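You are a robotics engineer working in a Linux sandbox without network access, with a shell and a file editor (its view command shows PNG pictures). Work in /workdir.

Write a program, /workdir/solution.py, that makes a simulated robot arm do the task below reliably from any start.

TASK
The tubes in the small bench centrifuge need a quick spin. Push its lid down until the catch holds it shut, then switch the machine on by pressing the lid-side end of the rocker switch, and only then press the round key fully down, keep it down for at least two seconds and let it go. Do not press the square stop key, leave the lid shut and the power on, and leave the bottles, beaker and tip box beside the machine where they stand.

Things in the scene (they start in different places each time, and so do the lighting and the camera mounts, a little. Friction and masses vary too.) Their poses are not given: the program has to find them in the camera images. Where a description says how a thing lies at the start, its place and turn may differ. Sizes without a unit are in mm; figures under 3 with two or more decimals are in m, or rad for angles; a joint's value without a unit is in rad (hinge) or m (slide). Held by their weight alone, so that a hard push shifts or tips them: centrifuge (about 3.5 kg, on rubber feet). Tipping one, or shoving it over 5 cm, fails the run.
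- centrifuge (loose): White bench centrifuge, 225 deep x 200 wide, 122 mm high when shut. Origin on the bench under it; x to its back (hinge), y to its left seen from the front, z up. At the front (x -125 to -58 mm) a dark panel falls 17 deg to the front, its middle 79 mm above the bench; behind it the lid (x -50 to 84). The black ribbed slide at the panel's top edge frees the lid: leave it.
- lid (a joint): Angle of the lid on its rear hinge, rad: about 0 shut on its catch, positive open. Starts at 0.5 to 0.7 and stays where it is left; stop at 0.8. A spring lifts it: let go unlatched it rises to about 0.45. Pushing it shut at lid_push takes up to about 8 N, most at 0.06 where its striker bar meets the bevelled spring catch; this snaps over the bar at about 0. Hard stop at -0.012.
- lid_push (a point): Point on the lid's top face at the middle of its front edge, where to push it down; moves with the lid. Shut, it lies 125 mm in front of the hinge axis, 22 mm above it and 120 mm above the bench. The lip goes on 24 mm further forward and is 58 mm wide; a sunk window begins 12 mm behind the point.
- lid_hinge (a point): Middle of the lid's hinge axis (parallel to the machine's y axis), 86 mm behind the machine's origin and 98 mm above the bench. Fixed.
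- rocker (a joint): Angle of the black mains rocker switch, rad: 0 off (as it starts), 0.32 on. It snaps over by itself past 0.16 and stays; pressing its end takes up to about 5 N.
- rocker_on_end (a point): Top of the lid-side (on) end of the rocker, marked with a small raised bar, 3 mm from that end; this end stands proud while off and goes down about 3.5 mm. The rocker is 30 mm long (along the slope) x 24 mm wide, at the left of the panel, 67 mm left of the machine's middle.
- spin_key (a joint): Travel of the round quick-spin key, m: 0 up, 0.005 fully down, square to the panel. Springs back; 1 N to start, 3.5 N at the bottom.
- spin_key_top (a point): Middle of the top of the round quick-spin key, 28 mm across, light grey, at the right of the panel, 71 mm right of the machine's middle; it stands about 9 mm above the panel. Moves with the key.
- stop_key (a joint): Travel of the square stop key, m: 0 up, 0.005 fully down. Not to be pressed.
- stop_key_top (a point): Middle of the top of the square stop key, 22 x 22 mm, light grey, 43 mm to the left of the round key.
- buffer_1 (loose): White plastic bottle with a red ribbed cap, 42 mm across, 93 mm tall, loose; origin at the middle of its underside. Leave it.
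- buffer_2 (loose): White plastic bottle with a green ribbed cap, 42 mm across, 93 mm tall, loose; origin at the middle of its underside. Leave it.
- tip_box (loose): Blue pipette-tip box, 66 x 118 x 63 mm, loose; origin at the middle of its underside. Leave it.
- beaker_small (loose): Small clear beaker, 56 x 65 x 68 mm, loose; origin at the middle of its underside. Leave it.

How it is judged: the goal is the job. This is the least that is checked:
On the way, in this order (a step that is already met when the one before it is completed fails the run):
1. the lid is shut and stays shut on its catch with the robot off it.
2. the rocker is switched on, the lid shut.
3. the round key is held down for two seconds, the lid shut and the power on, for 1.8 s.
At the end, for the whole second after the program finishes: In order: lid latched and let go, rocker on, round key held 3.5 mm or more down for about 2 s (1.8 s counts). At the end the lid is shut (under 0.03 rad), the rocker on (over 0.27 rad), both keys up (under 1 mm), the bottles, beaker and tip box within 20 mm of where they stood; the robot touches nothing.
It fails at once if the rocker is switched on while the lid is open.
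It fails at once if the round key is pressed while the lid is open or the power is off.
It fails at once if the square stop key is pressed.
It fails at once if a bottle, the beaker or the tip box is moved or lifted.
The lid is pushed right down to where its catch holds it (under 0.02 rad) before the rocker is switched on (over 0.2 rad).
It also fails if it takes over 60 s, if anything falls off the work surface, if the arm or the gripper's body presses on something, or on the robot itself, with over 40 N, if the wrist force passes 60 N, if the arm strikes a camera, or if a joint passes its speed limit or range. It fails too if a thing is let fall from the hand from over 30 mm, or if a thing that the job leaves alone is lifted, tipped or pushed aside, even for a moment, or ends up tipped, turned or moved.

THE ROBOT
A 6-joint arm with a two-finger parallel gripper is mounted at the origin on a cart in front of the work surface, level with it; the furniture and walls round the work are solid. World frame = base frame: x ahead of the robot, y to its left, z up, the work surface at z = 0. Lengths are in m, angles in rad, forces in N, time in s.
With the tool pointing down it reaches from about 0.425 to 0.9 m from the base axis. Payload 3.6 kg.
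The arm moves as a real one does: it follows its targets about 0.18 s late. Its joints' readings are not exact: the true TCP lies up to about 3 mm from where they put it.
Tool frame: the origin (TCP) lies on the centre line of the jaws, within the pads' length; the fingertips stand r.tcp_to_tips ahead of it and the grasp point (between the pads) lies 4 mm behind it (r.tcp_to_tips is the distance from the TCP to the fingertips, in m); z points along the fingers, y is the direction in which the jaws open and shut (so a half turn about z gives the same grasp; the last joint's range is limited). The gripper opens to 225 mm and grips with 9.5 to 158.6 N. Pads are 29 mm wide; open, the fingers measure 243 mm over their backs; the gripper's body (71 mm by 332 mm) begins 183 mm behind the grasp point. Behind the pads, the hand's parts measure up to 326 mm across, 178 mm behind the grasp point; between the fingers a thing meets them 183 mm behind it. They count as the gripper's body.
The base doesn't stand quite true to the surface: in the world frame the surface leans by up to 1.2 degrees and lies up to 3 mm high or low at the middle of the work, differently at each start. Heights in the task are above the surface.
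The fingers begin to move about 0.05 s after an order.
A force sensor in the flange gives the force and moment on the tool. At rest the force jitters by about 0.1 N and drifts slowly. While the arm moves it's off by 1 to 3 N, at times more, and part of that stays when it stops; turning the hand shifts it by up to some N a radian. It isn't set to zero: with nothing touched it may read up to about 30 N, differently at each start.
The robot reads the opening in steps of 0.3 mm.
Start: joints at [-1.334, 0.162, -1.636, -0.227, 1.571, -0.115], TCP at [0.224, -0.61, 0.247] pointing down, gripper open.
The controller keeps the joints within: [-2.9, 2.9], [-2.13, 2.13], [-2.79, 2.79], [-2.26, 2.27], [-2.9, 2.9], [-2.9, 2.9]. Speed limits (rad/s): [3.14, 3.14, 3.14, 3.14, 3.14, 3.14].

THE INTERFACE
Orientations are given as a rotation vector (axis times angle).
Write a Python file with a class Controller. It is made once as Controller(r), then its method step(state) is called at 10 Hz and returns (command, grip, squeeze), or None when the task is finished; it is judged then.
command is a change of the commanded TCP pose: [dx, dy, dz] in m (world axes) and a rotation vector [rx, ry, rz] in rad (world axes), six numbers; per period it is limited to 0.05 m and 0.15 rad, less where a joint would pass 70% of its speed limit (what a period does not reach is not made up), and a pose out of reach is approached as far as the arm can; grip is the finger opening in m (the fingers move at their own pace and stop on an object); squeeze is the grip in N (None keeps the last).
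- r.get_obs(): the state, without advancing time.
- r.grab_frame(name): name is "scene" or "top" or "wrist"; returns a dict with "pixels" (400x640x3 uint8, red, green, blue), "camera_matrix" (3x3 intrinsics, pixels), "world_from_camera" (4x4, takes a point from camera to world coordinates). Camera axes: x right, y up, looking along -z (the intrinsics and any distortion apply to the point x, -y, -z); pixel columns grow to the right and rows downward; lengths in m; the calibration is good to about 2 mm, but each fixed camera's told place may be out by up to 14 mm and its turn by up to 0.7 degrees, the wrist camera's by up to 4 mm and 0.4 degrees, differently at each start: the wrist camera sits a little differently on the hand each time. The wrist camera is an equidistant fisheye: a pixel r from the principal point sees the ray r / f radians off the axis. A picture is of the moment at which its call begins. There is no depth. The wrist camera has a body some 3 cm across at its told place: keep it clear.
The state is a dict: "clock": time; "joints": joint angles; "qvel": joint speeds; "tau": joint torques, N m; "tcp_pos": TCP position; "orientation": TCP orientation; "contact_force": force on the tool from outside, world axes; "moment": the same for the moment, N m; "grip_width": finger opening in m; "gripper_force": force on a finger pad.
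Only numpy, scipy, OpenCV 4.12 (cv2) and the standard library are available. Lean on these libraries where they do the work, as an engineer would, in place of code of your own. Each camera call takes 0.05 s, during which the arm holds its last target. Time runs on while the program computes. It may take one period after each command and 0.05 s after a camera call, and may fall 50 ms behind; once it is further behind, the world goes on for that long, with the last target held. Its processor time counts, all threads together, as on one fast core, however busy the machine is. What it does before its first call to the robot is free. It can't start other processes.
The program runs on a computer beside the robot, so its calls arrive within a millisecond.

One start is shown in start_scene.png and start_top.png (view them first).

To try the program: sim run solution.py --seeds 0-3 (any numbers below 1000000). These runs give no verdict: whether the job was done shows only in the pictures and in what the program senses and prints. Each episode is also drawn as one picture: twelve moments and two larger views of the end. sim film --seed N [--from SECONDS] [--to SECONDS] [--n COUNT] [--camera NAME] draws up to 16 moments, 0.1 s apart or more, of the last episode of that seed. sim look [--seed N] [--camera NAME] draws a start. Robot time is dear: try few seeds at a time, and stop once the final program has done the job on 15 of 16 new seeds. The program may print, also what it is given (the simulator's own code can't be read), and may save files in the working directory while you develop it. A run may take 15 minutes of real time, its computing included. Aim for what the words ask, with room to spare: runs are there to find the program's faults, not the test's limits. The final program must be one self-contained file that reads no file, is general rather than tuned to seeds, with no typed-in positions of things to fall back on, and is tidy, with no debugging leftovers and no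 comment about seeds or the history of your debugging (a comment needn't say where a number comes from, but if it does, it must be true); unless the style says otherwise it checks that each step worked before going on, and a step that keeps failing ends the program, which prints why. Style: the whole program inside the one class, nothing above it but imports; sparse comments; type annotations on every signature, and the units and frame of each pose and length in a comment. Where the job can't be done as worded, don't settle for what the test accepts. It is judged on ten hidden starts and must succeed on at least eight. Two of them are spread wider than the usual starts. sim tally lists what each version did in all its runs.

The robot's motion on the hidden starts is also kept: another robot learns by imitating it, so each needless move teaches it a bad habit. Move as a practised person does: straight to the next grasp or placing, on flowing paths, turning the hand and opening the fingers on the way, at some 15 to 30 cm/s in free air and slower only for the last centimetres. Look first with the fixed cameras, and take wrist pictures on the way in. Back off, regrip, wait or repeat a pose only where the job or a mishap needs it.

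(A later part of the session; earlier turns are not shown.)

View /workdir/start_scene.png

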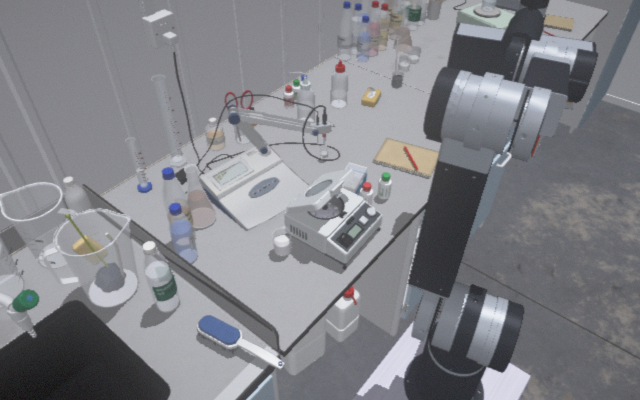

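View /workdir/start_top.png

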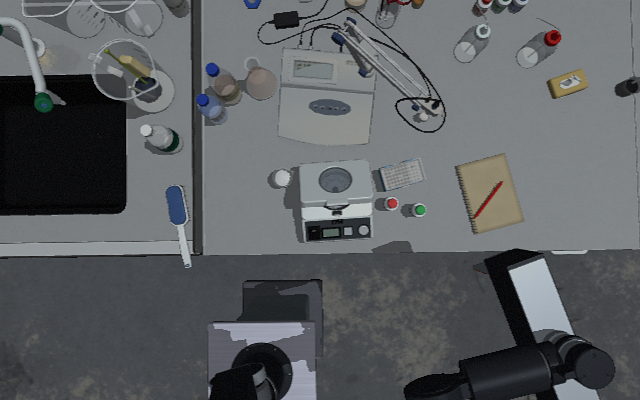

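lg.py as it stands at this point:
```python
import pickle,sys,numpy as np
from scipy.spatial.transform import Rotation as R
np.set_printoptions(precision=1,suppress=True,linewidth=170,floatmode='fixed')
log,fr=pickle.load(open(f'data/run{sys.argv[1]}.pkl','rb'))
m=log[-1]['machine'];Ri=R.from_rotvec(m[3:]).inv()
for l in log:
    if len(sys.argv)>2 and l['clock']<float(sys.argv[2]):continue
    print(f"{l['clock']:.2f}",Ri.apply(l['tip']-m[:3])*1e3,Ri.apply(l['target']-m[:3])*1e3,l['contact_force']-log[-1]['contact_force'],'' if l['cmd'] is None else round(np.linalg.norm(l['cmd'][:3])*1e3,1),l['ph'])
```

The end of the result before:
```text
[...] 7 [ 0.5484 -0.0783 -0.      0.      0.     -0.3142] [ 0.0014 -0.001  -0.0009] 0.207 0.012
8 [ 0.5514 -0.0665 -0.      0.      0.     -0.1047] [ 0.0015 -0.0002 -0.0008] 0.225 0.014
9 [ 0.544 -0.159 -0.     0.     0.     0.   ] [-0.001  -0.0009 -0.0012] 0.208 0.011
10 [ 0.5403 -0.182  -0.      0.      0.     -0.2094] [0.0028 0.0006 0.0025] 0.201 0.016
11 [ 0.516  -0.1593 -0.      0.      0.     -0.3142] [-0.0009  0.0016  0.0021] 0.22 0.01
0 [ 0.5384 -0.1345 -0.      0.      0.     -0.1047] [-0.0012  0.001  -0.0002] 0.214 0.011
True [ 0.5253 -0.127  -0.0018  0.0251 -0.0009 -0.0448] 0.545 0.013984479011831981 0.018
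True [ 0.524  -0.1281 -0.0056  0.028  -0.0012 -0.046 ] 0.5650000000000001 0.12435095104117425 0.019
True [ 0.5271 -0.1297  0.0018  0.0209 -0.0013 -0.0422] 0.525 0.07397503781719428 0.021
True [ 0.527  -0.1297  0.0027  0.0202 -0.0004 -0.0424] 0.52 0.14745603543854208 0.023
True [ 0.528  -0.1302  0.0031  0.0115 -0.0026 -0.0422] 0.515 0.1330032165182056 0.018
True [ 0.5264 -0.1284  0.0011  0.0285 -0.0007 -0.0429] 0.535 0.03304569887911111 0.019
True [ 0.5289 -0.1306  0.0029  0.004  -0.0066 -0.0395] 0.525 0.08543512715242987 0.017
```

```bash
cd /workdir; cat solution.py wrap.txt > dbg.py; sim run dbg.py --seeds 3,7,11 || sim run dbg.py --seeds 3-5; python3 lg.py 3 2.3
```

```text
seed 3: ran (13.57 s, 0.12 s of it while the program computed)
  peaks (forces smoothed over 0.04 s; joint_speed as a share of its limit): {'wrist_N': 25.43, 'joint_speed': 0.17}
  printed:
    refine 1.42 True [ 0.5097 -0.2303 -0.0129  0.0303 -0.0026 -0.0834]
       lid 0.73 rocker -0.36
    refine 1.97 True [ 0.5129 -0.2382 -0.0024  0.0034 -0.0207 -0.0805]
       lid 0.675 rocker -0.23
    press 4.62 True [-0.6 -0.5 -5.6] 14.1
    refine 5.42 True [ 0.5137 -0.2371 -0.0035  0.0007 -0.0075 -0.0772]
       lid 0.025 rocker 0.25
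    press 6.77 True [ 0.  -0.3 -2.4] 16.7
    refine 7.77 True [ 0.5123 -0.2365 -0.0042  0.0121 -0.0019 -0.0789]
       lid 0.0 rocker 1.38
    press 9.32 True [ 0.  -0.1 -3.1] 11.7
    refine 12.22 True [ 0.5124 -0.2353 -0.0043  0.0347 -0.0032 -0.0838]
       lid 0.01 rocker 1.31
    Done: lid latched, power on, quick-spin key held and let go.
    saved 3
seed 7: ran (13.16 s, 0.11 s of it while the program computed)
  peaks (forces smoothed over 0.04 s; joint_speed as a share of its limit): {'wrist_N': 21.77, 'joint_speed': 0.18}
  printed:
    refine 1.91 True [ 0.5402 -0.072  -0.0012  0.0184 -0.0013 -0.2916]
       lid 0.54 rocker 0.08
    refine 2.36 True [ 0.5417 -0.0749  0.002   0.0056 -0.0017 -0.2842]
       lid 0.5 rocker -0.08
    press 4.61 True [ 0.2  0.1 -3.2] 14.4
    refine 5.41 True [ 0.5444 -0.0748  0.0026  0.0074  0.     -0.2856]
       lid 0.04 rocker 0.3
    press 6.56 True [ 0.3 -0.2 -1.5] 15.5
    refine 7.56 True [ 0.5439 -0.0737  0.003   0.0227 -0.0135 -0.2875]
       lid 0.035 rocker 1.62
    press 8.91 True [ 0.2 -0.4 -1.4] 8.8
    refine 11.81 True [ 0.5428 -0.0728  0.0014  0.0299 -0.0012 -0.2884]
       lid 0.035 rocker 1.51
    Done: lid latched, power on, quick-spin key held and let go.
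    saved 4
seed 11: ran (12.75 s, 0.1 s of it while the program computed)
  peaks (forces smoothed over 0.04 s; joint_speed as a share of its limit): {'wrist_N': 27.37, 'joint_speed': 0.18}
  printed:
    refine 1.6 True [ 0.5274 -0.1521 -0.0102 -0.0033 -0.0001 -0.3275]
       lid 0.555 rocker -0.02
    refine 2.15 True [ 0.5286 -0.1564 -0.008  -0.0084  0.0016 -0.3327]
       lid 0.54 rocker -0.02
    press 4.2 True [ 1.1  0.6 -0.6] 14.7
    refine 5.0 True [ 0.5307 -0.158  -0.0042 -0.0006  0.     -0.3316]
       lid 0.0 rocker 0.15
    press 6.25 True [ 0.2 -0.1 -2.3] 19.0
    refine 7.25 True [ 0.5297 -0.159  -0.0049  0.001  -0.0068 -0.3266]
       lid 0.045 rocker 1.55
    press 8.5 True [ 0.4 -0.7 -0.2] 10.0
    refine 11.4 True [ 0.5306 -0.1583 -0.0027  0.0016 -0.0153 -0.3313]
       lid 0.04 rocker 1.51
    Done: lid latched, power on, quick-spin key held and let go.
    saved 5
seed 3 drawn, picture: /workdir/pics/film_19_3.png
seed 7 drawn, picture: /workdir/pics/film_19_7.png
seed 11 drawn, picture: /workdir/pics/film_19_11.png
3 run
2.32 [ -7.5 -31.5 257.8] [ 13.7   3.4 222.9] [ 2.1  1.0 -2.5] 18.9 _shut_lid/_follow
2.42 [  3.9 -14.2 252.7] [ 14.1   3.6 209.8] [2.0 1.7 4.4] 13.2 _shut_lid/_follow
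2.52 [ 10.2  -3.8 239.3] [  7.4   3.4 203.0] [ 0.8  2.0 -1.1] 9.5 _shut_lid/_follow
2.62 [ 11.9   0.9 225.0] [  0.4   3.2 196.2] [ 2.3  1.5 -4.1] 9.8 _shut_lid/_follow
2.72 [  9.5   2.6 214.2] [ -6.1   2.9 188.9] [ 2.1  0.9 -1.8] 9.8 _shut_lid/_follow
2.82 [  4.6   4.6 203.2] [-12.0   2.7 181.2] [ 1.0  0.8 -0.9] 9.8 _shut_lid/_follow
2.92 [ -1.2   5.2 194.7] [-17.4   2.4 173.0] [0.2 0.4 0.3] 9.8 _shut_lid/_follow
3.02 [ -7.1   5.0 187.0] [-22.2   2.1 164.5] [0.3 1.5 1.6] 9.8 _shut_lid/_follow
3.12 [-12.9   4.1 178.9] [-26.4   1.8 155.7] [0.2 3.5 1.1] 9.8 _shut_lid/_follow
3.22 [-18.3   3.2 170.5] [-29.9   1.5 146.6] [1.7 2.2 1.8] 9.8 _shut_lid/_follow
3.32 [-23.0   2.3 162.1] [-32.8   1.2 137.3] [3.2 2.6 1.2] 9.8 _shut_lid/_follow
3.42 [-26.6   1.5 154.9] [-34.8   1.0 128.3] [2.3 3.8 1.4] 9.2 _shut_lid/_follow
3.52 [-29.5   0.9 147.6] [-35.6   0.8 124.0] [0.1 4.8 3.6] 4.5 _shut_lid/_follow
3.62 [-32.3   0.6 138.9] [-35.6   0.8 122.4] [-1.4  4.5  2.8] 1.6 _shut_lid/_press/_press
3.72 [-34.3   0.5 131.4] [-35.6   0.7 120.8] [-2.7  4.2  5.1] 1.6 _shut_lid/_press/_press
3.82 [-35.2   0.4 127.0] [-35.6   0.7 119.2] [-4.9  5.6  7.8] 1.6 _shut_lid/_press/_press
3.92 [-35.6   0.3 124.4] [-36.1   0.8 117.6] [-4.9  4.6  6.0] 1.7 _shut_lid/_press/_press
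4.02 [-35.7   0.2 122.5] [-36.5   0.9 116.0] [-4.4  3.0  4.8] 1.7 _shut_lid/_press/_press
4.12 [-36.0   0.2 120.7] [-37.0   1.0 114.3] [-4.3  2.0  3.9] 1.7 _shut_lid/_press/_press
4.22 [-36.2   0.2 119.2] [-37.4   1.1 112.7] [-3.5  1.8  4.3] 1.7 _shut_lid/_press/_press
4.32 [-36.5   0.2 117.8] [-37.9   1.3 111.1] [-2.9  1.0  4.2] 1.7 _shut_lid/_press/_press
4.42 [-36.6   0.1 116.5] [-38.3   1.4 109.5] [-3.6  1.3  6.8] 1.7 _shut_lid/_press/_press
4.52 [-36.8   0.0 115.2] [-38.8   1.5 107.9] [-4.3  1.8  9.5] 1.7 _shut_lid/_press/_press
4.62 [-36.9  -0.0 114.0] [-38.4   1.2 111.1] [-4.6  1.9 12.6] 3.2 _shut_lid/_hop/_follow
4.72 [-37.0  -0.0 113.0] [-37.1   0.4 120.4] [-4.3  2.4 13.7] 9.5 _shut_lid/_hop/_follow
4.82 [-37.0  -0.0 113.0] [-42.2   7.1 132.2] [-3.6  3.5 14.6] 14.5 _shut_lid/_hop/_follow
4.92 [-38.2   0.6 114.9] [-56.2  23.9 134.7] [ 7.7 -3.4  3.1] 22.0 _shut_lid/_hop/_follow
5.02 [-43.6   4.1 120.8] [-72.8  43.6 129.9] [ 0.5 -1.2 -5.8] 26.2 _shut_lid/_hop/_follow
5.12 [-48.8  12.0 130.4] [-85.1  58.0 121.2] [ 4.1 -3.4  1.5] 20.9 _shut_lid/_hop/_follow
5.22 [-61.0  27.3 131.4] [-91.8  65.6 110.7] [ 1.5 -1.8  1.1] 14.5 _shut_lid/_hop/_follow
5.32 [-76.5  44.0 124.2] [-93.2  67.0 102.8] [ 0.3  1.0 -1.6] 8.2 _shut_lid/_hop/_follow
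5.42 [-86.5  55.2 115.5] [-93.0  67.5  98.6] [-0.4  2.8 -1.0] 4.2 _switch_on/_operate/_follow
5.57 [-92.8  62.7 105.2] [-92.1  67.7  94.4] [ 0.8  1.1 -2.7] 4.3 _switch_on/_operate/_follow
5.67 [-92.4  64.5 103.2] [-91.2  67.9  91.6] [ 0.6  0.7 -0.4] 2.9 _switch_on/_operate/_follow
5.77 [-91.6  65.6  99.9] [-91.2  67.8  90.6] [ 0.5  0.6 -1.0] 1.0 _switch_on/_operate/_press/_press
5.87 [-91.3  66.5  96.0] [-91.2  67.8  89.6] [ 0.8  1.1 -2.1] 1.0 _switch_on/_operate/_press/_press
5.97 [-91.1  67.0  93.3] [-91.2  67.7  88.6] [ 0.9  1.0 -1.8] 1.0 _switch_on/_operate/_press/_press
6.07 [-91.1  67.2  91.5] [-91.2  67.7  87.6] [ 0.6  0.5 -1.5] 1.0 _switch_on/_operate/_press/_press
6.17 [-91.1  67.3  90.2] [-91.2  67.7  86.6] [ 0.6  0.6 -1.3] 1.0 _switch_on/_operate/_press/_press
6.27 [-91.1  67.3  89.1] [-91.5  67.7  85.6] [0.5 1.1 0.4] 1.0 _switch_on/_operate/_press/_press
6.37 [-90.6  67.2  88.4] [-91.8  67.8  84.6] [2.2 2.1 2.5] 1.0 _switch_on/_operate/_press/_press
6.47 [-90.5  67.1  87.6] [-92.1  67.8  83.6] [4.0 0.6 3.2] 1.0 _switch_on/_operate/_press/_press
6.57 [-90.4  67.1  86.8] [-92.4  67.9  82.6] [ 2.3 -0.3  2.7] 1.0 _switch_on/_operate/_press/_press
6.67 [-91.5  67.5  85.1] [-92.7  67.9  81.6] [1.8 0.2 5.6] 1.0 _switch_on/_operate/_press/_press
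6.77 [-91.2  67.3  84.7] [-92.3  67.8  84.5] [-3.0  3.6 15.8] 2.9 _switch_on/_hop/_follow
6.87 [-91.0  67.3  84.4] [-91.2  67.6  93.0] [-6.9  5.0 21.9] 8.6 _switch_on/_hop/_follow
6.97 [-91.1  67.3  84.4] [-92.5  58.8 103.5] [-3.6  3.9 24.3] 13.8 _switch_on/_hop/_follow
7.07 [-93.4  68.4  85.4] [-95.3  40.2 110.6] [ 2.4  1.6 -1.1] 20.1 _switch_on/_hop/_follow
7.17 [-96.0  65.4  90.4] [-99.0  15.3 115.7] [ 0.7  3.3 -3.5] 25.7 _switch_on/_hop/_follow
7.27 [-97.0  52.9  98.4] [-103.0  -11.7  118.0] [ 1.4  3.2 -2.3] 27.4 _switch_on/_hop/_follow
7.37 [-99.0  33.1 105.4] [-106.7  -36.4  117.4] [ 2.1  2.1 -2.5] 25.0 _switch_on/_hop/_follow
7.47 [-101.0    8.8  112.0] [-109.4  -55.1  113.9] [1.7 1.8 0.8] 19.2 _switch_on/_hop/_follow
7.57 [-104.7  -15.3  113.8] [-111.1  -66.9  107.7] [ 1.5 -0.7 -0.6] 13.4 _switch_on/_hop/_follow
7.67 [-110.0  -34.9  110.7] [-111.6  -70.1  100.8] [-0.8 -1.7 -1.4] 7.6 _switch_on/_hop/_follow
7.77 [-112.1  -50.8  106.9] [-111.9  -71.0   96.5] [-0.1 -1.7 -1.5] 4.4 _spin/_operate/_follow
7.92 [-111.6  -65.0  102.5] [-112.3  -71.0   92.1] [-0.2  0.0 -1.7] 4.4 _spin/_operate/_follow
8.02 [-109.6  -70.4  101.5] [-112.5  -70.7   89.0] [ 0.9 -0.7  0.1] 3.1 _spin/_operate/_follow
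8.12 [-109.4  -72.4   98.2] [-112.5  -70.8   88.0] [ 1.1 -0.5 -0.9] 1.0 _spin/_operate/_press/_press
8.22 [-110.8  -72.0   93.6] [-112.6  -70.8   87.0] [-0.1  0.5 -2.5] 1.0 _spin/_operate/_press/_press
8.32 [-111.6  -71.7   90.7] [-112.6  -70.8   86.0] [ 0.7  0.2 -1.6] 1.0 _spin/_operate/_press/_press
8.42 [-112.0  -71.5   88.9] [-112.6  -70.9   85.0] [ 0.7  0.1 -1.9] 1.0 _spin/_operate/_press/_press
8.52 [-112.2  -71.4   87.6] [-112.6  -70.9   84.0] [ 1.1  0.5 -1.6] 1.0 _spin/_operate/_press/_press
8.62 [-112.4  -71.4   86.5] [-112.6  -71.0   83.0] [ 0.6  0.7 -1.8] 1.0 _spin/_operate/_press/_press
8.72 [-112.3  -71.5   85.5] [-112.6  -71.0   82.0] [ 1.0  1.0 -0.5] 1.0 _spin/_operate/_press/_press
8.82 [-112.1  -71.4   84.6] [-112.8  -70.9   81.0] [1.7 0.4 0.1] 1.0 _spin/_operate/_press/_press
8.92 [-112.1  -71.4   83.6] [-113.1  -70.7   80.0] [2.0 0.1 0.9] 1.0 _spin/_operate/_press/_press
9.02 [-112.2  -71.4   82.6] [-113.3  -70.6   79.0] [ 2.5 -0.2  1.2] 1.0 _spin/_operate/_press/_press
9.12 [-112.4  -71.2   81.6] [-113.6  -70.5   78.0] [ 2.7 -0.6  1.7] 1.0 _spin/_operate/_press/_press
9.22 [-112.6  -71.0   80.5] [-113.8  -70.4   77.0] [ 2.2 -0.5  2.5] 1.0 _spin/_operate/_press/_press
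9.32 [-112.5  -71.2   79.9] [-113.8  -70.3   78.2] [ 0.5  0.9 10.3] 1.2 _spin/_hold
9.42 [-112.3  -71.3   79.6] [-113.8  -70.3   78.2] [-1.6  3.5 15.9] 0.0 _spin/_hold
9.52 [-112.3  -71.3   79.6] [-113.8  -70.3   78.2] [-1.2  3.3 15.9] 0.0 _spin/_hold
9.62 [-112.3  -71.3   79.6] [-113.8  -70.3   78.2] [-1.1  3.2 16.1] 0.0 _spin/_hold
9.72 [-112.3  -71.3   79.6] [-113.8  -70.3   78.2] [-1.0  3.3 16.2] 0.0 _spin/_hold
9.82 [-112.4  -71.3   79.6] [-113.8  -70.3   78.2] [-0.8  3.2 16.1] 0.0 _spin/_hold
9.92 [-112.4  -71.3   79.5] [-113.8  -70.3   78.2] [-1.1  3.2 16.1] 0.0 _spin/_hold
10.02 [-112.4  -71.3   79.6] [-113.8  -70.3   78.2] [-1.0  3.4 16.0] 0.0 _spin/_hold
10.12 [-112.4  -71.3   79.6] [-113.8  -70.3   78.2] [-1.1  3.2 15.9] 0.0 _spin/_hold
10.22 [-112.4  -71.3   79.6] [-113.8  -70.3   78.2] [-1.1  3.2 16.1] 0.0 _spin/_hold
10.32 [-112.4  -71.3   79.6] [-113.8  -70.3   78.2] [-1.1  3.3 16.0] 0.0 _spin/_hold
10.42 [-112.3  -71.3   79.6] [-113.8  -70.3   78.2] [-1.3  3.2 16.2] 0.0 _spin/_hold
10.52 [-112.3  -71.3   79.6] [-113.8  -70.3   78.2] [-1.1  3.1 16.1] 0.0 _spin/_hold
10.62 [-112.4  -71.3   79.6] [-113.8  -70.3   78.2] [-1.4  3.1 16.1] 0.0 _spin/_hold
10.72 [-112.4  -71.3   79.6] [-113.8  -70.3   78.2] [-1.1  3.0 15.9] 0.0 _spin/_hold
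10.82 [-112.3  -71.3   79.6] [-113.8  -70.3   78.2] [-0.9  3.3 16.1] 0.0 _spin/_hold
10.92 [-112.3  -71.3   79.6] [-113.8  -70.3   78.2] [-1.2  3.1 16.0] 0.0 _spin/_hold
11.02 [-112.4  -71.3   79.6] [-113.8  -70.3   78.2] [-1.1  3.3 16.1] 0.0 _spin/_hold
11.12 [-112.3  -71.3   79.6] [-113.8  -70.3   78.2] [-0.9  3.2 16.1] 0.0 _spin/_hold
11.22 [-112.4  -71.3   79.6] [-113.8  -70.3   78.2] [-1.1  3.3 15.8] 0.0 _spin/_hold
11.32 [-112.3  -71.3   79.6] [-113.8  -70.3   78.2] [-1.3  3.1 16.0] 0.0 _spin/_hold
11.42 [-112.3  -71.3   79.6] [-113.8  -70.3   78.2] [-1.1  3.1 16.1] 0.0 _spin/_hold
11.52 [-112.3  -71.3   79.6] [-113.8  -70.3   78.2] [-1.0  3.3 15.9] 0.0 _spin/_hold
11.62 [-112.4  -71.3   79.6] [-113.7  -70.3   81.1] [-1.1  3.1 16.2] 2.9 _spin/_withdraw/_follow
11.72 [-112.4  -71.3   79.5] [-113.5  -70.1   89.6] [-1.1  3.5 16.0] 8.6 _spin/_withdraw/_follow
11.82 [-112.7  -71.1   79.6] [-113.0  -69.9  103.9] [ 8.6 -4.8 14.6] 14.3 _spin/_withdraw/_follow
11.92 [-116.2  -68.4   80.7] [-112.6  -69.7  118.1] [ 1.1 -0.9 -2.0] 14.3 _spin/_withdraw/_follow
12.02 [-117.2  -67.2   88.9] [-112.4  -69.6  126.7] [ 1.1  0.6 -4.1] 8.6 _spin/_withdraw/_follow
12.12 [-116.4  -67.4  101.2] [-112.3  -69.6  129.5] [ 1.0  1.0 -0.6] 2.9 _spin/_withdraw/_follow
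12.22 [-115.8  -67.6  111.8] [-112.3  -69.6  129.5] [0.0 0.0 0.0]
```

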